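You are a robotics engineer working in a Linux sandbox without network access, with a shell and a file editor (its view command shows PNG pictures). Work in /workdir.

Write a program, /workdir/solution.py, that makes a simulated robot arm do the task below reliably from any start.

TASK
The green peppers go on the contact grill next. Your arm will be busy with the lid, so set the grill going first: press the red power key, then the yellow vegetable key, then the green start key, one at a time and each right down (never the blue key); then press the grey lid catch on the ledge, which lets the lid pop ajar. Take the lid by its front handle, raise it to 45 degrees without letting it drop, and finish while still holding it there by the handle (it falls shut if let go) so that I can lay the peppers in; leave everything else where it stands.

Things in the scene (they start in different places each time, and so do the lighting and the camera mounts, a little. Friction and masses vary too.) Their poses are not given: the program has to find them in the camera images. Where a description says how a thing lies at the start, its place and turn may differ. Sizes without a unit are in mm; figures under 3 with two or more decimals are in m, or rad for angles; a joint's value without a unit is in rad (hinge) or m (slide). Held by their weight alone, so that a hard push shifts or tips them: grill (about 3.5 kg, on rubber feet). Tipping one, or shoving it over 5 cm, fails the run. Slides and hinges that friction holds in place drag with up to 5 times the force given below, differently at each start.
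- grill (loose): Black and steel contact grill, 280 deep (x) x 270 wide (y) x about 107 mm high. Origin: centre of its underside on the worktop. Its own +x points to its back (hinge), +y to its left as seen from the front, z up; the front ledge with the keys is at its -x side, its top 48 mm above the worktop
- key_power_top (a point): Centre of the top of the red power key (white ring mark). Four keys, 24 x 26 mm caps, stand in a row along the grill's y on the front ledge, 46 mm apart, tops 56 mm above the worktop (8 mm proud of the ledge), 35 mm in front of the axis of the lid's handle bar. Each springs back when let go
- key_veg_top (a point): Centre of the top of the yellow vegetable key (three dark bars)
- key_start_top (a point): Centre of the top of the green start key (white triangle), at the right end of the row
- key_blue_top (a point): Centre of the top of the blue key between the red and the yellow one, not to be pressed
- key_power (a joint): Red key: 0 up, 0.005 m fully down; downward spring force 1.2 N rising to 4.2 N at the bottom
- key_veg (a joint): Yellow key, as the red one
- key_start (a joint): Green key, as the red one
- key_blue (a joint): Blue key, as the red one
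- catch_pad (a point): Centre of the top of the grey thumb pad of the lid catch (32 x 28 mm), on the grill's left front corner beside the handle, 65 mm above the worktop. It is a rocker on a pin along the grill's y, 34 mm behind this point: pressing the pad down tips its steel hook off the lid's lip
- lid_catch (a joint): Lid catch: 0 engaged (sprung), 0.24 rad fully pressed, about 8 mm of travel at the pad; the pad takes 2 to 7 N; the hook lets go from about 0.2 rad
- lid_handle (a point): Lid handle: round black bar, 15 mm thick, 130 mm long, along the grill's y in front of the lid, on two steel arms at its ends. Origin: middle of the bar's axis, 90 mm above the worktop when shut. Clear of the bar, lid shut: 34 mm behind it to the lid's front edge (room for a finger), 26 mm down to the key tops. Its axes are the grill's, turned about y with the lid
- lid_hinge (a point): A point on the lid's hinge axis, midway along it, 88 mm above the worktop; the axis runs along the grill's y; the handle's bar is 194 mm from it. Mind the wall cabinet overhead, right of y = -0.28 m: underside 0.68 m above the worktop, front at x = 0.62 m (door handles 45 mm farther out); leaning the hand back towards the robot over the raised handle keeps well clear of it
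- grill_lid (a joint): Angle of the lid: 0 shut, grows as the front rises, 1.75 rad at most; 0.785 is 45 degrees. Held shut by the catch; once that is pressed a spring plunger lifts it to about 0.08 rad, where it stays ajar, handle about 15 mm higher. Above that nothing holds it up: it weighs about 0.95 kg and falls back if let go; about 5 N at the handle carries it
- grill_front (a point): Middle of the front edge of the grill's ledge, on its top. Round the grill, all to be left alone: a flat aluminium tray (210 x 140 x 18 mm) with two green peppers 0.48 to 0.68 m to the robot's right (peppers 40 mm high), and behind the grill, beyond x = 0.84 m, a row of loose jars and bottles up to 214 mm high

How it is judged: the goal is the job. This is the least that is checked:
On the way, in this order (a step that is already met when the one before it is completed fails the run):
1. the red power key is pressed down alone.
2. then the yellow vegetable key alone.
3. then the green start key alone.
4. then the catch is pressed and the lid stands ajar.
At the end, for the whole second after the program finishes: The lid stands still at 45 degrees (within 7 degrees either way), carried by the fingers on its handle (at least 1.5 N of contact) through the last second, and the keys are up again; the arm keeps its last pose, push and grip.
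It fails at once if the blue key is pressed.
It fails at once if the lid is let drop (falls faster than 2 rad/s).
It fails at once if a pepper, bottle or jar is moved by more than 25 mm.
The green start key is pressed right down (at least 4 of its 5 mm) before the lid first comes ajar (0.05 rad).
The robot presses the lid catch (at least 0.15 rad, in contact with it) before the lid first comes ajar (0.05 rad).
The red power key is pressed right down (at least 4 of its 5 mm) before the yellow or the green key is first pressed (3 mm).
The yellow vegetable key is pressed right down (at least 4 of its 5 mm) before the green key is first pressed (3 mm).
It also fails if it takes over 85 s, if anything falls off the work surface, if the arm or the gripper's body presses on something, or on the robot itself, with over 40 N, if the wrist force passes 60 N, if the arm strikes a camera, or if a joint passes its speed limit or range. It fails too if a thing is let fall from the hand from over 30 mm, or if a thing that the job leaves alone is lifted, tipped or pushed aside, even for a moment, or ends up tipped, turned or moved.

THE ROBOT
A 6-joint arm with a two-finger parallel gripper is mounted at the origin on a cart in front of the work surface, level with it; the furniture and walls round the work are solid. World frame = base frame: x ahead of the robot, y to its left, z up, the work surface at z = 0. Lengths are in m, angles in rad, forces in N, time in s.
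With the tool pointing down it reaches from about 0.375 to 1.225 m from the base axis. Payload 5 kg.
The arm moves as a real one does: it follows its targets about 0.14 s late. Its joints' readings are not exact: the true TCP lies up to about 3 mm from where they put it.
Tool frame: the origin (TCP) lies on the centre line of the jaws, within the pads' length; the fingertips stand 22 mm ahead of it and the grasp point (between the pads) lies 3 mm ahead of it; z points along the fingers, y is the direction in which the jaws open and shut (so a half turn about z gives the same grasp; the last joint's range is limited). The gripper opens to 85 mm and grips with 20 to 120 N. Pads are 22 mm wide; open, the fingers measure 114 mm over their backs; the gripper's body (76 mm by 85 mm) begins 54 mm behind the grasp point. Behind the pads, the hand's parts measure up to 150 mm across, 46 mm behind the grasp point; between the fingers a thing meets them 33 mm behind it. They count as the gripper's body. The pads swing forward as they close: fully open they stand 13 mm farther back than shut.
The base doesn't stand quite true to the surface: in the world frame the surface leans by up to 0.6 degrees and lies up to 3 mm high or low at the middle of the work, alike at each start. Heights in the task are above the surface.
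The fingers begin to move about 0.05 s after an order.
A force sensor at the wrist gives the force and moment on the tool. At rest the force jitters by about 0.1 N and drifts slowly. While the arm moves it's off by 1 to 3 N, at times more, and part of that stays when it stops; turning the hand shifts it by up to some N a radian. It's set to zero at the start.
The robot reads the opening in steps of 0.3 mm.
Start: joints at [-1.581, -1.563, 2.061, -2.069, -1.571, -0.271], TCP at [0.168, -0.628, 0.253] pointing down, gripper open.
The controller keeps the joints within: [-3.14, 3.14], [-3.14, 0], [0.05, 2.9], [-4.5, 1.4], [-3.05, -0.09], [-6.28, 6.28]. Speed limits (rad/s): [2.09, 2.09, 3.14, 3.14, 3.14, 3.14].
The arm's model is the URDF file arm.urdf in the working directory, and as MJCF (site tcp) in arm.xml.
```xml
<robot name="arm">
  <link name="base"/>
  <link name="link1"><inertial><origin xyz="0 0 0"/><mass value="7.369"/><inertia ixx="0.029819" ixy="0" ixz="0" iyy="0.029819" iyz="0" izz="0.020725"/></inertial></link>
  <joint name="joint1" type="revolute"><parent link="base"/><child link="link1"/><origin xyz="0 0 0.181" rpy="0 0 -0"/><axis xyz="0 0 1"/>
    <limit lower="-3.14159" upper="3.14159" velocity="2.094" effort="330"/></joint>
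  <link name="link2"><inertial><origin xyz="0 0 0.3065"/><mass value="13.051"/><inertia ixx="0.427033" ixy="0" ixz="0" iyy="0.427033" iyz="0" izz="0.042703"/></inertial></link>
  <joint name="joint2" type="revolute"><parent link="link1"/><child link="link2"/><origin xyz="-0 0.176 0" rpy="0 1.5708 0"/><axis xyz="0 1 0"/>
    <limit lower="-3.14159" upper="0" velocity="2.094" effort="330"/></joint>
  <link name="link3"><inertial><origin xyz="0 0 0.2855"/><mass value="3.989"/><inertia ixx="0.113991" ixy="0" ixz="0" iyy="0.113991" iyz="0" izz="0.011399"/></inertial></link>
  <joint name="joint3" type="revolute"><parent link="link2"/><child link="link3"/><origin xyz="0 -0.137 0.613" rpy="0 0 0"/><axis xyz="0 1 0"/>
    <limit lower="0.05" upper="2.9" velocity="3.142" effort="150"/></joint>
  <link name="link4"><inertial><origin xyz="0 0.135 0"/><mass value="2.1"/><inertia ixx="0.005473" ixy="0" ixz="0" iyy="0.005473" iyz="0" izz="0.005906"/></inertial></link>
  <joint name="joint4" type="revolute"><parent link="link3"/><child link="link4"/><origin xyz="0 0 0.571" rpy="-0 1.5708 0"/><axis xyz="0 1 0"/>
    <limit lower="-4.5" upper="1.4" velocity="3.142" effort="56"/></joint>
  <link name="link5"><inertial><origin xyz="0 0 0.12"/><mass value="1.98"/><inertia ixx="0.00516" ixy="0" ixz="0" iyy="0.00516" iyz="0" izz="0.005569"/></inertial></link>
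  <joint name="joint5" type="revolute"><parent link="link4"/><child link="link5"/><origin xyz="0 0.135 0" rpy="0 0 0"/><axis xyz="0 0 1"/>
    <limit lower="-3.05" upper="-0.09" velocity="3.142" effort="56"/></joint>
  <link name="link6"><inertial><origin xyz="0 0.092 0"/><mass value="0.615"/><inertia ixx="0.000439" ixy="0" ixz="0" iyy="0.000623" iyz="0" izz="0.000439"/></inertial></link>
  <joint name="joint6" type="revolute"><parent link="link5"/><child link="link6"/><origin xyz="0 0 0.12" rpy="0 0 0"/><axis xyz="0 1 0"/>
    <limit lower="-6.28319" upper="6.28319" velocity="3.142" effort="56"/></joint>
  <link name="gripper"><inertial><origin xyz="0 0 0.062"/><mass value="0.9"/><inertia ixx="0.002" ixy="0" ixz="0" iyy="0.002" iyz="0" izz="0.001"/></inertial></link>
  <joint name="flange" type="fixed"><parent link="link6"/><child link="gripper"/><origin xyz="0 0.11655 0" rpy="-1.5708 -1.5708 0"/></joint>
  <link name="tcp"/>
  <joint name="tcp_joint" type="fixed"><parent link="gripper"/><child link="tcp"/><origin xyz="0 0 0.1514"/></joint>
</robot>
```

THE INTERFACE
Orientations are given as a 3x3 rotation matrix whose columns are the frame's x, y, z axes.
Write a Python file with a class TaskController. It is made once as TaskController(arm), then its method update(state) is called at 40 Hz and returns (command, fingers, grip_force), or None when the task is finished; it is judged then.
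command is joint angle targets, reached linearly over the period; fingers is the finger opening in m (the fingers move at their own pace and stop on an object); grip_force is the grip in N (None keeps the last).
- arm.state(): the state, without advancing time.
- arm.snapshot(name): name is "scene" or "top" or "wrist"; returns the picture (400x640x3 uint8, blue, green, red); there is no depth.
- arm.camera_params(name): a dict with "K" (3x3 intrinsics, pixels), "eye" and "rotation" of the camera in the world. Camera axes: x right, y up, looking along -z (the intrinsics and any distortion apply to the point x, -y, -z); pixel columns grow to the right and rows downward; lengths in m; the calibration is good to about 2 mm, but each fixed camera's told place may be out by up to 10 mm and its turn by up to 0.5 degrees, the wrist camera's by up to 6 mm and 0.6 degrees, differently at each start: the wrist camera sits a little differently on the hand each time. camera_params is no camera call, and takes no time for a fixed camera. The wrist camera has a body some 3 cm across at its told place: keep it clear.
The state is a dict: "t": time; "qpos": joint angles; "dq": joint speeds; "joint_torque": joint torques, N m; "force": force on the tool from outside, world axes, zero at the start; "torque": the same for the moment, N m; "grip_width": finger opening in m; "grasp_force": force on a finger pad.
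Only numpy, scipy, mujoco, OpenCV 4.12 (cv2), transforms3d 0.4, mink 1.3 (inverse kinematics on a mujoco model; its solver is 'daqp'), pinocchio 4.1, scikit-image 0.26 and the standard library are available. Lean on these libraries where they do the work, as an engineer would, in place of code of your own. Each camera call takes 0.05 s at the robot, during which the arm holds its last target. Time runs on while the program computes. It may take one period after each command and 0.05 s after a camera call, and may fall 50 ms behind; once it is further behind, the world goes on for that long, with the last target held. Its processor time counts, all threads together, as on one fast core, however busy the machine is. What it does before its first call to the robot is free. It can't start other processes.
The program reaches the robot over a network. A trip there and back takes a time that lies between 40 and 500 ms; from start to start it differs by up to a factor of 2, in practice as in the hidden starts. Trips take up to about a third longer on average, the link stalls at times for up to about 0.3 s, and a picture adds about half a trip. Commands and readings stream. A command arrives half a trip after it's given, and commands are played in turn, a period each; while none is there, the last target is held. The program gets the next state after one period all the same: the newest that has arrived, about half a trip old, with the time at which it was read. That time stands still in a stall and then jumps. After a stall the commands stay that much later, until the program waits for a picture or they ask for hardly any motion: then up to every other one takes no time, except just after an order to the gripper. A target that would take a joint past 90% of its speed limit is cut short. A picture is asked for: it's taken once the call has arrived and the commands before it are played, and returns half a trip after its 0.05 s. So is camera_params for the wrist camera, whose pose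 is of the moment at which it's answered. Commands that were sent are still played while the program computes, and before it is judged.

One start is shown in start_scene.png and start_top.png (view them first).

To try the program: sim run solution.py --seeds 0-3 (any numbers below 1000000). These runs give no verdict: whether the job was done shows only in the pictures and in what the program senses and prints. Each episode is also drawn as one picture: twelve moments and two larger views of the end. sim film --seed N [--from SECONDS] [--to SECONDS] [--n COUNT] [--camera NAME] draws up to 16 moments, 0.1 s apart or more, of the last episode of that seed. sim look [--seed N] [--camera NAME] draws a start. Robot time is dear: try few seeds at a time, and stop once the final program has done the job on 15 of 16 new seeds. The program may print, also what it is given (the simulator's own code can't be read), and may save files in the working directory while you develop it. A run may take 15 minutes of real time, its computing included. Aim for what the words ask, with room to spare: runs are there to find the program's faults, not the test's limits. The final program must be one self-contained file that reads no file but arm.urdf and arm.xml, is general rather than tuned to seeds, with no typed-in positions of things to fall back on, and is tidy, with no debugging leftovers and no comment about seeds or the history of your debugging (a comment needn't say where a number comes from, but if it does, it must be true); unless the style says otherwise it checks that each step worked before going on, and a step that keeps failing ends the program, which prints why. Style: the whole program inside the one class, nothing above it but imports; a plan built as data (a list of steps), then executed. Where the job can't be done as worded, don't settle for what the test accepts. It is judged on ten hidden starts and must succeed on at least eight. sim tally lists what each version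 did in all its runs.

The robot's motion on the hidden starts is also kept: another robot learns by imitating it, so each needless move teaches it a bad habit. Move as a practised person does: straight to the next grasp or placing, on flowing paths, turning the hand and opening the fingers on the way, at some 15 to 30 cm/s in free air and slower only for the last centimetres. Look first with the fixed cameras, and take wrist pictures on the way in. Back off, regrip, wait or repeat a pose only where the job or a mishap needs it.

View /workdir/start_scene.png

View /workdir/start_top.png

```bash
cd /workdir; ls -la; cat arm.xml; sim --help; sim run --help; sim look --help; sim film --help; nproc
```

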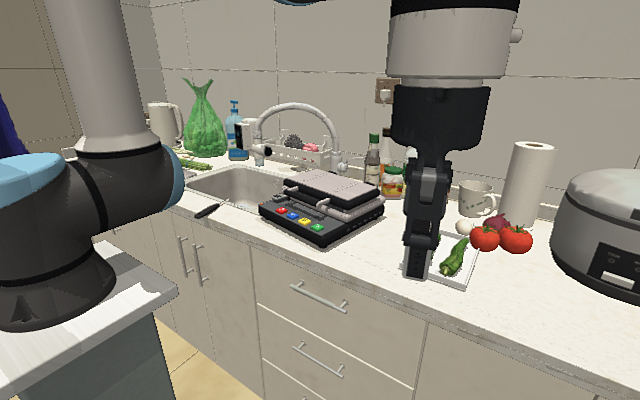

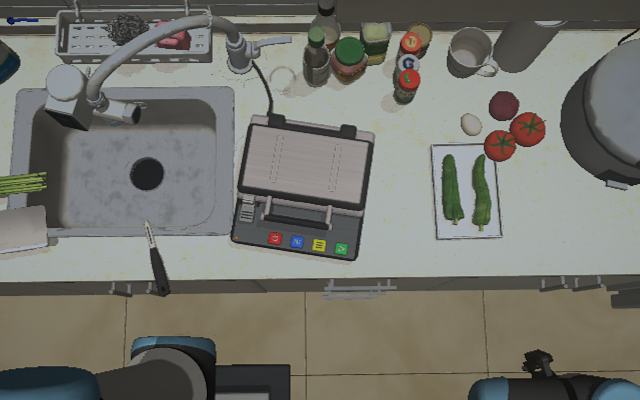

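```text
total 672
drwxr-xr-x  3 agent agent   4096 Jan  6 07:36 .
drwxr-xr-x 23 root  root    4096 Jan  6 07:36 ..
-rw-r--r--  1 agent agent   2861 Jan  1  1970 arm.urdf
-rw-r--r--  1 agent agent   1916 Jan  1  1970 arm.xml
drwxr-xr-x  2 agent agent   4096 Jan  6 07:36 pics
-rw-r--r--  1 agent agent 358296 Jan  1  1970 start_scene.png
-rw-r--r--  1 agent agent 304409 Jan  1  1970 start_top.png
<mujoco model="arm">
  <compiler angle="radian" eulerseq="XYZ"/>
  <worldbody>
    <body name="link1" pos="0 0 0.181" euler="0 0 -0">
      <joint name="joint1" axis="0 0 1" range="-3.14159 3.14159" armature="7.38"/>
      <inertial pos="0 0 0" mass="7.369" fullinertia="0.029819 0.029819 0.020725 0 0 0"/>
      <body name="link2" pos="-0 0.176 0" euler="0 1.5708 0">
        <joint name="joint2" axis="0 1 0" range="-3.14159 0" armature="7.38"/>
        <inertial pos="0 0 0.3065" mass="13.051" fullinertia="0.427033 0.427033 0.042703 0 0 0"/>
        <body name="link3" pos="0 -0.137 0.613" euler="0 0 0">
          <joint name="joint3" axis="0 1 0" range="0.05 2.9" armature="2.77"/>
          <inertial pos="0 0 0.2855" mass="3.989" fullinertia="0.113991 0.113991 0.011399 0 0 0"/>
          <body name="link4" pos="0 0 0.571" euler="-0 1.5708 0">
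            <joint name="joint4" axis="0 1 0" range="-4.5 1.4" armature="0.847"/>
            <inertial pos="0 0.135 0" mass="2.1" fullinertia="0.005473 0.005473 0.005906 0 0 0"/>
            <body name="link5" pos="0 0.135 0" euler="0 0 0">
              <joint name="joint5" axis="0 0 1" range="-3.05 -0.09" armature="0.839"/>
              <inertial pos="0 0 0.12" mass="1.98" fullinertia="0.00516 0.00516 0.005569 0 0 0"/>
              <body name="link6" pos="0 0 0.12" euler="0 0 0">
                <joint name="joint6" axis="0 1 0" range="-6.28319 6.28319" armature="0.833"/>
                <inertial pos="0 0.092 0" mass="0.615" fullinertia="0.000439 0.000623 0.000439 0 0 0"/>
                <body name="gripper" pos="0 0.11655 0" euler="-1.5708 -1.5708 0">
                  <inertial pos="0 0 0.062" mass="0.9" diaginertia="0.002 0.002 0.001"/>
                  <site name="tcp" pos="0 0 0.1514"/>
                </body>
              </body>
            </body>
          </body>
        </body>
      </body>
    </body>
  </worldbody>
</mujoco>usage: sim [-h] {run,look,film,tally} ...

positional arguments:
  {run,look,film,tally}

options:
  -h, --help            show this help message and exit
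usage: sim run [-h] [--seeds SEEDS] [--film] program

positional arguments:
  program

options:
  -h, --help     show this help message and exit
  --seeds SEEDS
  --film
usage: sim look [-h] [--seed SEED] [--camera CAMERA]

options:
  -h, --help       show this help message and exit
  --seed SEED
  --camera CAMERA
usage: sim film [-h] [--seed SEED] [--from START] [--to STOP] [--n N]
                [--camera CAMERA]

options:
  -h, --help       show this help message and exit
  --seed SEED
  --from START
  --to STOP
  --n N
  --camera CAMERA
4
```

```bash
cd /workdir; for s in 1 2 3 4 5 6; do sim look --seed $s --camera top; done; sim look --seed 1 --camera wrist; sim look --seed 1; ls pics; which python python3; python3 -c "import cv2,mujoco,mink;print(mujoco.__version__)"
```

```text
picture: /workdir/pics/look_1.png
picture: /workdir/pics/look_2.png
picture: /workdir/pics/look_3.png
picture: /workdir/pics/look_4.png
picture: /workdir/pics/look_5.png
picture: /workdir/pics/look_6.png
picture: /workdir/pics/look_7.png
picture: /workdir/pics/look_8.png
look_1.png
look_2.png
look_3.png
look_4.png
look_5.png
look_6.png
look_7.png
look_8.png
/bin/python
/bin/python3
3.10.0
```

```bash
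cd /workdir; python3 -c "
import cv2,numpy as np
im=[cv2.imread(f'pics/look_{i}.png') for i in range(1,9)]
print([i.shape for i in im])
im=[cv2.resize(i,(640,400)) for i in im]
cv2.imwrite('m.png',np.vstack([np.hstack(im[i:i+2]) for i in range(0,8,2)]))"
```

View /workdir/m.png

```text
[(400, 640, 3), (400, 640, 3), (400, 640, 3), (400, 640, 3), (400, 640, 3), (400, 640, 3), (400, 640, 3), (400, 640, 3)]
```

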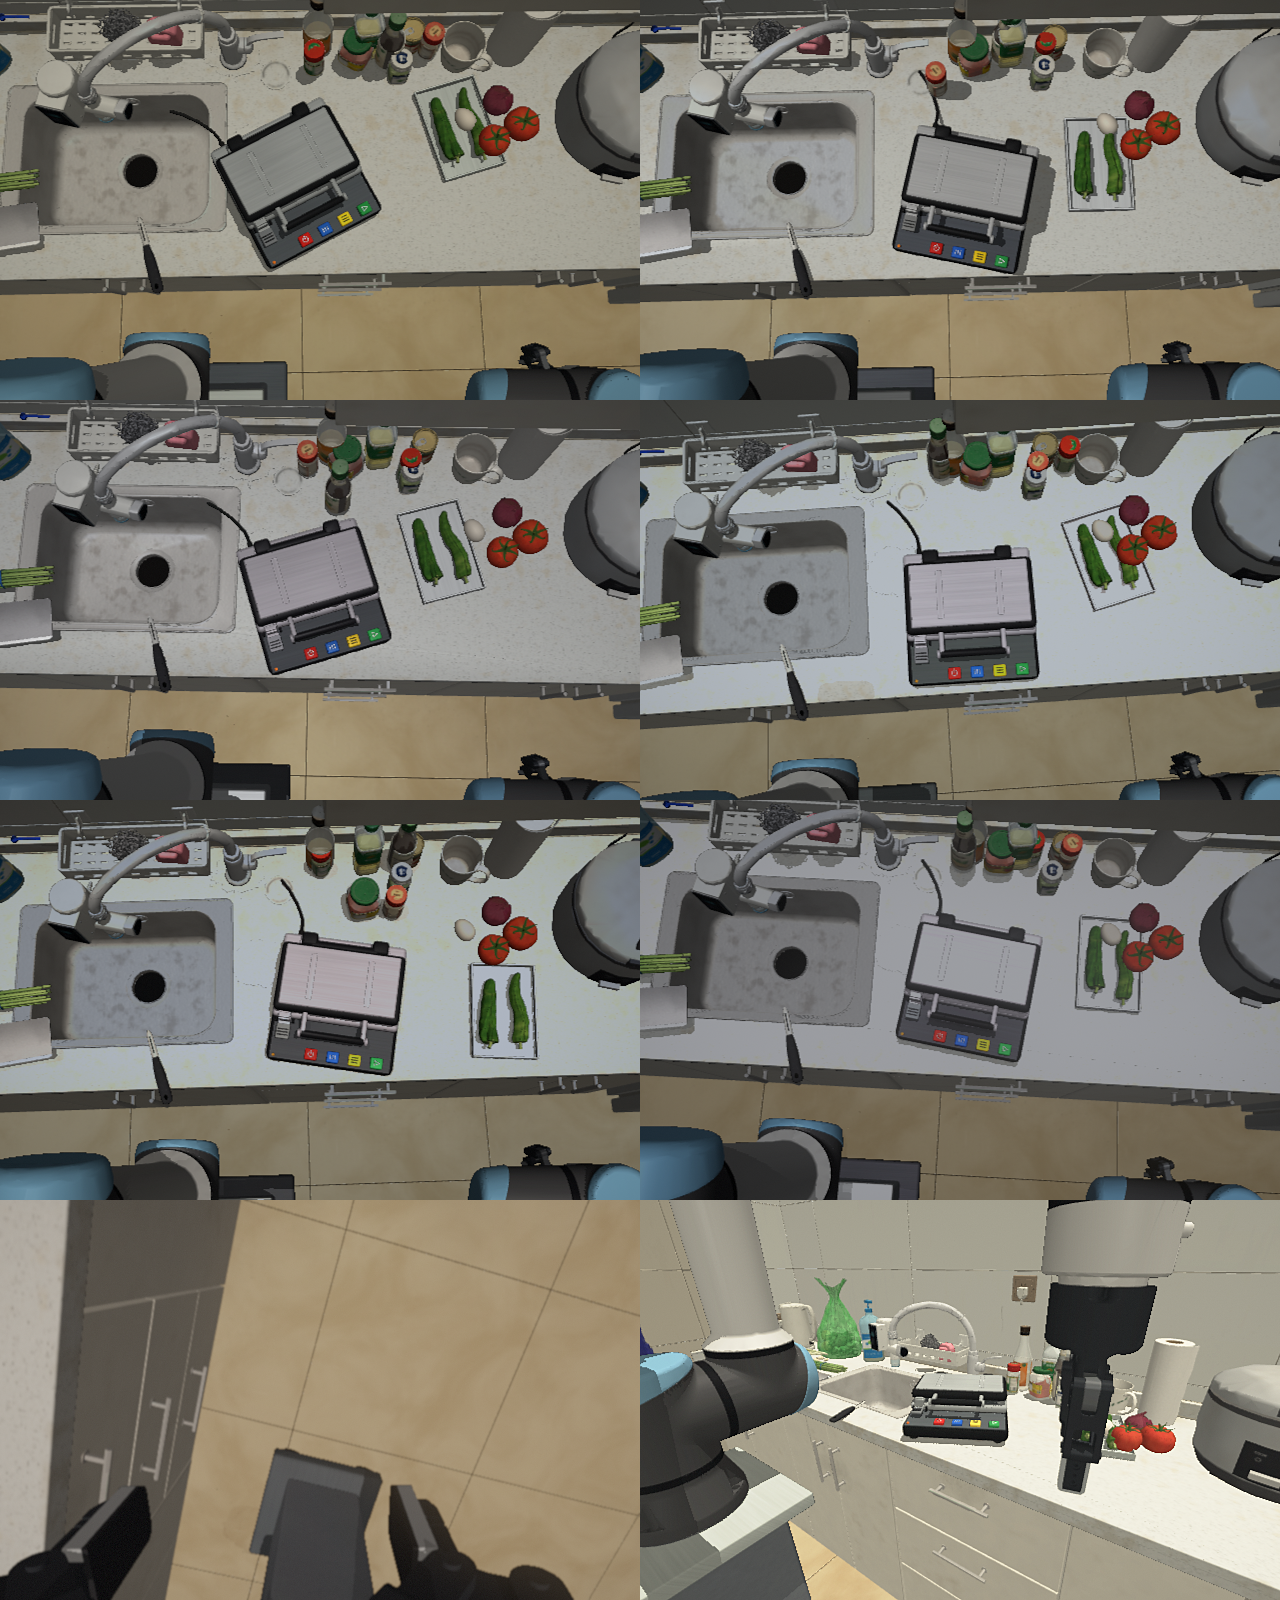

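```bash
cd /workdir; mkdir -p d; cat > probe.py <<'E'
import numpy as np, cv2, pickle, mujoco, time
class TaskController:
    def __init__(s, arm):
        s.m=mujoco.MjModel.from_xml_path('arm.xml'); s.d=mujoco.MjData(s.m)
        s.arm=arm; st=arm.state(); print(st); s.q=np.array(st['qpos']); s.n=0
        s.out={}
        for c in ['top','scene','wrist']:
            im=arm.snapshot(c); t1=arm.state()['t']; p=arm.camera_params(c); print(c,p,t1,arm.state()['t']); s.out[c]=(im,p)
        s.d.qpos[:]=s.q; mujoco.mj_kinematics(s.m,s.d)
        R=s.d.site_xmat[0].reshape(3,3); P=s.d.site_xpos[0]
        print(R,P); print(R.T@(np.array(p['eye'])-P), R.T@np.array(p['rotation']))
    def update(s,st):
        s.n+=1
        if s.n%4==0: print(s.n,st['t'],st['grip_width'])
        if s.n>50:
            s.out['closed']=s.arm.snapshot('wrist')
            pickle.dump(s.out,open('d/p%d.pkl'%(time.time()*10%1e6),'wb'))
            return None
        return s.q,0.0,40
E
sim run probe.py --seeds 1-2; ls d
```

```text
seed 1: ran (3.31 s)
  peaks (forces smoothed over 0.04 s; joint_speed as a share of its limit): {'wrist_N': 0.09, 'joint_speed': 0.0}
  printed:
    {'t': 0.0, 'qpos': array([-1.58099935, -1.56329819,  2.06120042, -2.06880232, -1.5707999 ,
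           -0.27099847]), 'dq': array([ 9.86048821e-05,  4.08333053e-05, -3.03114978e-04, -4.98718086e-04,
            1.20746552e-03,  5.99920335e-04]), 'joint_torque': array([ 2.84258262e-01, -4.30368090e+01, -4.12356788e+01, -4.09727677e+00,
           -6.08553552e-03,  3.97972581e-03]), 'force': array([0., 0., 0.]), 'torque': array([0.00720163, 0.00480081, 0.00271365]), 'grasp_force': 0.0, 'grip_width': 0.08544900000000001}
    top {'K': array([[645.2997701 ,   0.        , 316.10447718],
           [  0.        , 645.2997701 , 202.65832671],
           [  0.        ,   0.        ,   1.        ]]), 'eye': array([ 0.26455192, -0.24652115,  1.35674887]), 'rotation': array([[-0.01882764,  0.98162926, -0.18986712],
           [-0.99978399, -0.01681225,  0.01222004],
           [ 0.00880345,  0.19005618,  0.98173374]])} 0.125 0.125
    scene {'K': array([[309.4183303 ,   0.        , 322.74863823],
           [  0.        , 309.4183303 , 198.70188896],
           [  0.        ,   0.        ,   1.        ]]), 'eye': array([-0.09747037, -0.6809356 ,  0.41343207]), 'rotation': array([[ 0.54454906,  0.3346984 , -0.76905351],
           [-0.83872707,  0.2192665 , -0.49845672],
           [ 0.00179501,  0.91646014,  0.40012197]])} 0.3 0.3
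    wrist {'K': array([[409.96695212,   0.        , 322.43153147],
           [  0.        , 409.96695212, 202.13762268],
           [  0.        ,   0.        ,   1.        ]]), 'eye': array([ 0.17340116, -0.70669316,  0.37443935]), 'rotation': array([[-9.66292291e-01,  2.45571235e-01,  7.72914999e-02],
           [-2.57447197e-01, -9.21266492e-01, -2.91528713e-01],
           [-3.84997252e-04, -3.01600428e-01,  9.53434336e-01]])} 0.4667 0.5417
    [[ 2.57852738e-01 -9.66184230e-01 -8.10151601e-06]
     [-9.66184225e-01 -2.57852736e-01 -9.73209629e-05]
     [ 9.19409815e-05  3.29220337e-05 -9.99999995e-01]] [ 0.16759945 -0.62803903  0.25334229]
    [ 0.07750149  0.01467965 -0.12108945] [[-4.19727635e-04  9.53406638e-01  3.01687929e-01]
     [ 9.99999825e-01  2.74101532e-04  5.25037057e-04]
     [ 4.17880692e-04  3.01688096e-01 -9.53406586e-01]]
    4 0.6 0.08544900000000001
    8 0.7167 0.07971600000000001
    12 0.8083 0.067431
    16 0.9167 0.051597000000000004
    20 1.0083 0.037401000000000004
    24 1.1167 0.020202
    28 1.2083 0.006006000000000001
    32 1.3083 0.0
    36 1.4167 0.0
    40 1.4667 0.0
    44 1.6083 0.0
    48 1.7167 0.0
seed 2: ran (3.12 s)
  peaks (forces smoothed over 0.04 s; joint_speed as a share of its limit): {'wrist_N': 0.08, 'joint_speed': 0.0}
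  printed:
    {'t': 0.0, 'qpos': array([-1.58099471, -1.56329808,  2.06120264, -2.06879922, -1.57080364,
           -0.27099571]), 'dq': array([ 1.89906376e-06, -4.43340984e-04,  8.52243693e-04, -1.86645994e-04,
            8.31707004e-04, -6.46943857e-04]), 'joint_torque': array([ 2.83368107e-01, -4.30404884e+01, -4.12379078e+01, -4.09797985e+00,
           -1.03192328e-02, -2.91393274e-03]), 'force': array([0., 0., 0.]), 'torque': array([-0.00011055,  0.00104624,  0.00078896]), 'grasp_force': 0.0, 'grip_width': 0.08544900000000001}
    top {'K': array([[645.2997701 ,   0.        , 316.10447718],
           [  0.        , 645.2997701 , 202.65832671],
           [  0.        ,   0.        ,   1.        ]]), 'eye': array([ 0.25433507, -0.25568147,  1.39016549]), 'rotation': array([[-2.51897541e-02,  9.77311321e-01, -2.10304681e-01],
           [-9.99682390e-01, -2.47884776e-02,  4.54432966e-03],
           [-7.71908059e-04,  2.10352357e-01,  9.77625332e-01]])} 0.1 0.1
    scene {'K': array([[309.4183303 ,   0.        , 322.74863823],
           [  0.        , 309.4183303 , 198.70188896],
           [  0.        ,   0.        ,   1.        ]]), 'eye': array([-0.12131786, -0.69751723,  0.41936131]), 'rotation': array([[ 0.54417147,  0.34029396, -0.76686207],
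           [-0.83894614,  0.22816468, -0.49407515],
           [ 0.00684005,  0.91221757,  0.40964901]])} 0.225 0.225
    wrist {'K': array([[409.96695212,   0.        , 322.43153147],
           [  0.        , 409.96695212, 202.13762268],
           [  0.        ,   0.        ,   1.        ]]), 'eye': array([ 0.17339601, -0.70669117,  0.37444444]), 'rotation': array([[-9.66292363e-01,  2.45570985e-01,  7.72914052e-02],
           [-2.57446930e-01, -9.21266443e-01, -2.91529105e-01],
           [-3.85111487e-04, -3.01600783e-01,  9.53434224e-01]])} 0.3583 0.4083
    [[ 2.57854545e-01 -9.66183747e-01 -1.17885696e-05]
     [-9.66183743e-01 -2.57854543e-01 -9.18488352e-05]
     [ 8.57031155e-05  3.50735640e-05 -9.99999996e-01]] [ 0.16760137 -0.62803623  0.25334047]
    [ 0.07749968  0.0146871  -0.12109682] [[-4.21872702e-04  9.53408407e-01  3.01682335e-01]
     [ 9.99999823e-01  2.75465460e-04  5.27845098e-04]
     [ 4.20148891e-04  3.01682504e-01 -9.53408354e-01]]
    4 0.4833 0.08544900000000001
    8 0.5833 0.07644000000000001
    12 0.6833 0.06279
    16 0.7833 0.047775000000000005
    20 0.8833 0.032214
    24 0.9833 0.016107
    28 1.0833 0.001092
    32 1.1833 0.0
    36 1.2833 0.0
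    40 1.3833 0.0
    44 1.4833 0.0
    48 1.575 0.0
seed 1 drawn, picture: /workdir/pics/film_2_1.png
seed 2 drawn, picture: /workdir/pics/film_2_2.png
2 run
p210678.pkl
p210683.pkl
```

```bash
cd /workdir; python3 -c "
import cv2,numpy as np,pickle,glob
o=[pickle.load(open(f,'rb')) for f in sorted(glob.glob('d/p*.pkl'))]
cv2.imwrite('m.png',np.vstack([np.hstack([x['wrist'][0],x['closed']]) for x in o]))
cv2.imwrite('m2.png',np.hstack([cv2.resize(o[0]['top'][0][90:290,200:400],None,fx=4,fy=4,interpolation=cv2.INTER_CUBIC),cv2.resize(o[0]['scene'][0][140:260,250:370],(800,800),interpolation=cv2.INTER_CUBIC)]))"
```

View /workdir/m.png

View /workdir/m2.png

View /workdir/pics/film_2_1.png

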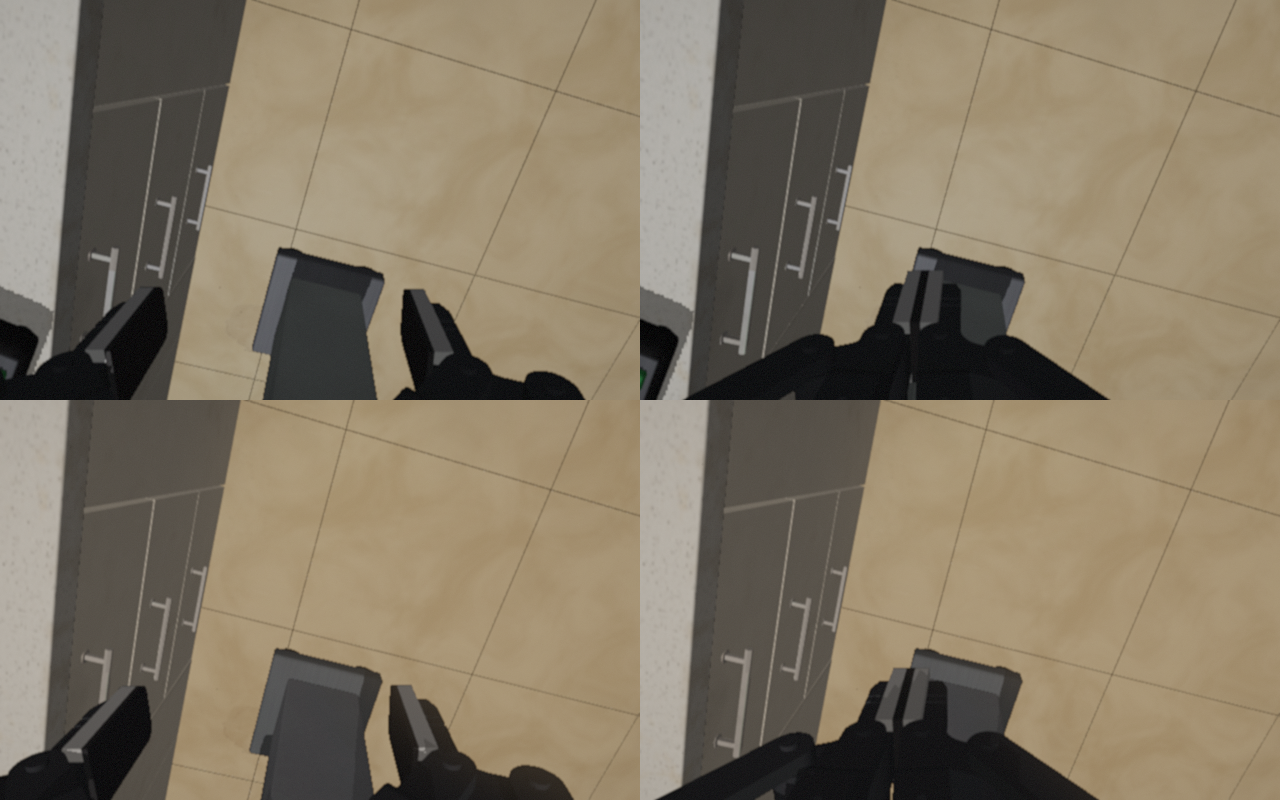

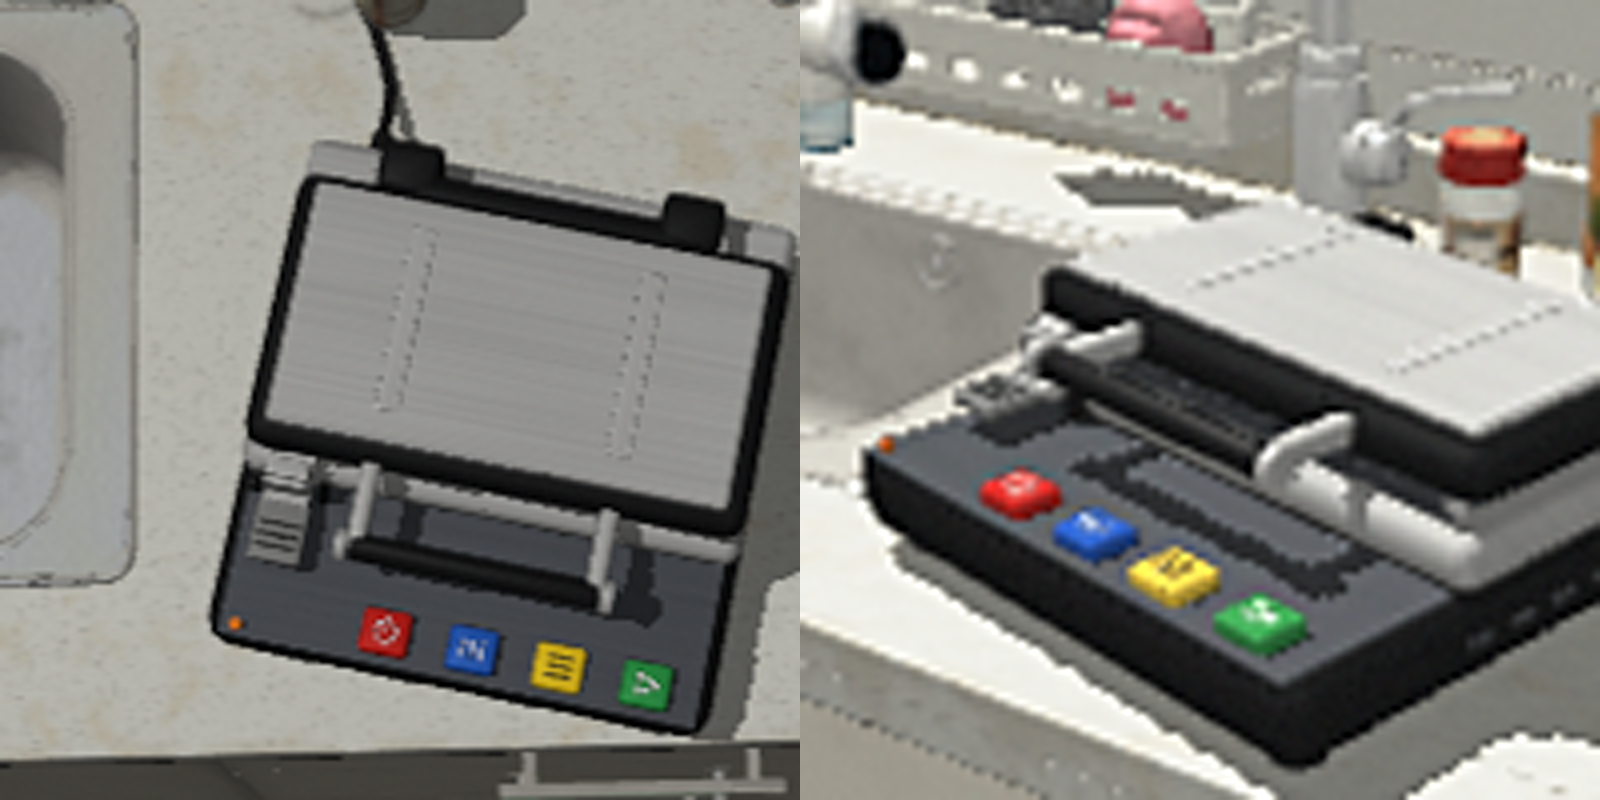

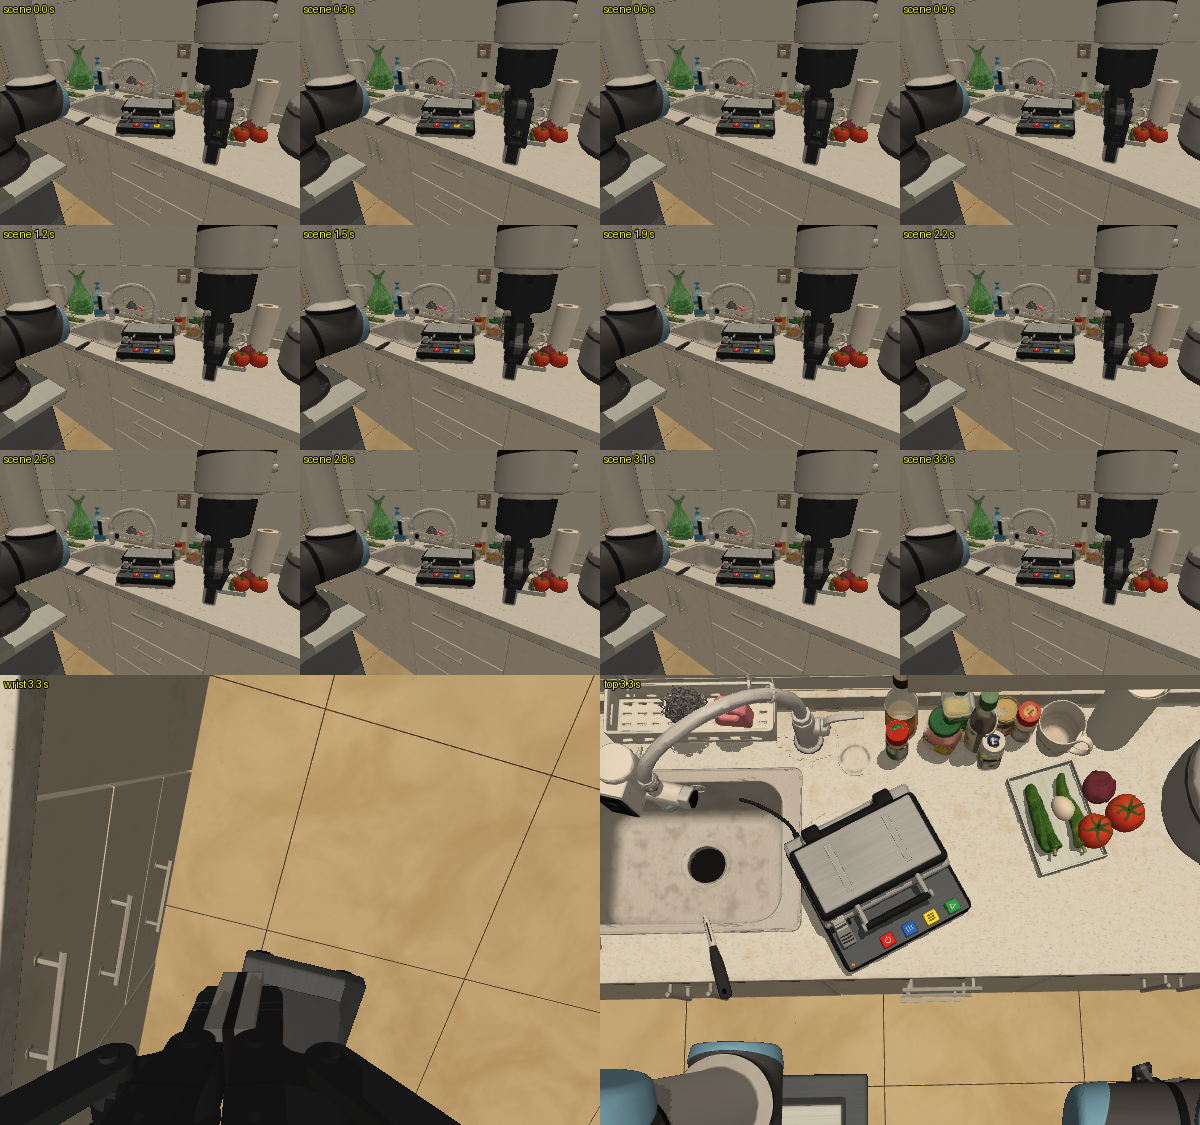

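```bash
cd /workdir; cat > probe2.py <<'E'
import itertools, pickle, time
import numpy as np, cv2, mujoco, mink
from scipy.spatial.transform import Rotation as Rot, Slerp
class TaskController:
    HUES={'red':0,'blue':110,'yellow':26,'green':68}
    def __init__(s, arm):
        s.m=mujoco.MjModel.from_xml_path('arm.xml'); s.d=mujoco.MjData(s.m)
        s.cfg=mink.Configuration(s.m); s.task=mink.FrameTask('tcp','site',1,1)
        s.arm=arm; s.st=arm.state(); s.q=np.array(s.st['qpos']); s.cfg.update(s.q)
        s.p,s.R=s.fk(s.q); s.w=0.085; s.g=s.run(); s.out={'log':[]}
    def fk(s,q):
        s.d.qpos[:]=q; mujoco.mj_kinematics(s.m,s.d); return s.d.site_xpos[0].copy(),s.d.site_xmat[0].reshape(3,3).copy()
    def go(s,p,R):
        s.task.set_target(mink.SE3.from_rotation_and_translation(mink.SO3.from_matrix(R),p))
        for _ in range(2): s.cfg.integrate_inplace(mink.solve_ik(s.cfg,[s.task],1,'daqp',1e-9),1)
        s.q=s.cfg.q.copy(); s.p,s.R=p,R
    def move(s,p,R,T):
        p0=s.p; sl=Slerp([0,1],Rot.from_matrix([s.R,R])); n=int(T*40)
        for i in range(1,n+1):
            u=i/n; u=u**3*(10-15*u+6*u*u); s.go(p0+(p-p0)*u,sl(u).as_matrix()); yield
    def wait(s,n):
        for _ in range(n): yield
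    def keys(s,im,c):
        hsv=cv2.cvtColor(im,cv2.COLOR_BGR2HSV).astype(int); C=[]
        for h in s.HUES.values():
            m=((abs((hsv[...,0]-h+90)%180-90)<12)&(hsv[...,1]>120)&(hsv[...,2]>50)).astype(np.uint8)
            n,l,stt,ce=cv2.connectedComponentsWithStats(m); L=[]
            for i in range(1,n):
                if 30<stt[i,4]<400:
                    r=c['rotation']@(np.linalg.solve(c['K'],[*ce[i],1])*[1,-1,-1]); L.append(c['eye']+r*(0.054-c['eye'][2])/r[2])
            C.append(np.array(L))
        best=None
        for a in C[0]:
            for b in C[3]:
                e=abs(np.linalg.norm(a-b)-0.138)+np.linalg.norm(C[1]-(2*a+b)/3,axis=1).min()+np.linalg.norm(C[2]-(a+2*b)/3,axis=1).min()
                if best is None or e<best[0]: best=(e,a,b)
        return best
    def snap(s,n):
        im=s.arm.snapshot('wrist'); s.out[n]=(im,s.arm.camera_params('wrist'),s.fk(s.arm.state()['qpos'])); print(n,s.q.round(2))
    def run(s):
        im=s.arm.snapshot('top'); c=s.arm.camera_params('top'); s.out['top']=(im,c)
        e,a,b=s.keys(im,c); y=(a-b)/np.linalg.norm(a-b); G=np.c_[np.cross(y,[0,0,1]),y,[0,0,1]]; print(e,a,np.degrees(np.arctan2(G[1,0],G[0,0])))
        s.out['G']=(a,G)
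        def H(l):
            l=np.radians(l); z=np.array([np.sin(l),0,-np.cos(l)]); x=np.array([0,-1,0]); return G@np.c_[x,np.cross(z,x),z]
        s.w=0
        yield from s.move(a+G@[-0.04,0.0,0.12],H(20),3); yield from s.wait(16); s.snap('a')
        yield from s.move(a+G@[-0.02,0.0,0.07],H(20),1); yield from s.wait(16); s.snap('b')
        yield from s.move(a+G@[0.0,0.08,0.12],H(20),1); yield from s.wait(16); s.snap('c')
        s.w=0.036
        yield from s.move(a+G@[-0.02,-0.03,0.10],H(45),1.5); yield from s.wait(16); s.snap('d')
        pickle.dump(s.out,open('d/q%d.pkl'%(time.time()*100%1e7),'wb'))
    def update(s,st):
        s.st=st
        try: next(s.g)
        except StopIteration: return None
        s.out['log'].append(np.r_[st['t'],s.p,s.fk(st['qpos'])[0],st['force']])
        return s.q,s.w,40
E
sim run probe2.py --seeds 1-3; python3 -c "
import cv2,numpy as np,pickle,glob
o=[pickle.load(open(f,'rb')) for f in sorted(glob.glob('d/q*.pkl'))]
cv2.imwrite('m.png',np.vstack([np.hstack([x[k][0] for x in o]) for k in 'abcd']))"
```

View /workdir/m.png

```text
seed 1: ran (10.59 s)
  peaks (forces smoothed over 0.04 s; joint_speed as a share of its limit): {'wrist_N': 0.74, 'joint_speed': 0.21}
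  printed:
    0.0011297366793527712 [ 0.44119744 -0.23881611  0.054     ] 27.00920747550637
    a [-1.15 -1.86  2.5  -2.19 -1.22 -0.05]
    b [-1.1  -1.74  2.54 -2.37 -1.22 -0.  ]
    c [-1.04 -1.99  2.58 -2.18 -1.22  0.06]
    d [-1.33 -1.72  2.54 -2.17 -0.81 -0.32]
seed 2: ran (10.3 s)
  peaks (forces smoothed over 0.04 s; joint_speed as a share of its limit): {'wrist_N': 0.75, 'joint_speed': 0.32}
  printed:
    0.0010815209867252307 [ 0.44654929 -0.21710137  0.054     ] -12.90856980676631
    a [-1.02 -1.98  2.63 -2.47 -1.32  0.8 ]
    b [-0.98 -1.8   2.66 -2.69 -1.33  0.85]
    c [-0.76 -1.89  2.6  -2.58 -1.39  1.06]
    d [-1.3  -1.84  2.84 -3.01 -0.9   0.65]
seed 3: ran (10.58 s)
  peaks (forces smoothed over 0.04 s; joint_speed as a share of its limit): {'wrist_N': 0.75, 'joint_speed': 0.21}
  printed:
    0.0010627869046069712 [ 0.42916979 -0.2564524   0.054     ] 17.733654308376924
    a [-1.2  -1.89  2.53 -2.23 -1.22  0.07]
    b [-1.14 -1.76  2.57 -2.42 -1.22  0.12]
    c [-1.06 -2.    2.6  -2.24 -1.23  0.22]
    d [-1.39 -1.76  2.6  -2.27 -0.79 -0.19]
seed 1 drawn, picture: /workdir/pics/film_5_1.png
seed 2 drawn, picture: /workdir/pics/film_5_2.png
seed 3 drawn, picture: /workdir/pics/film_5_3.png
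3 run
```

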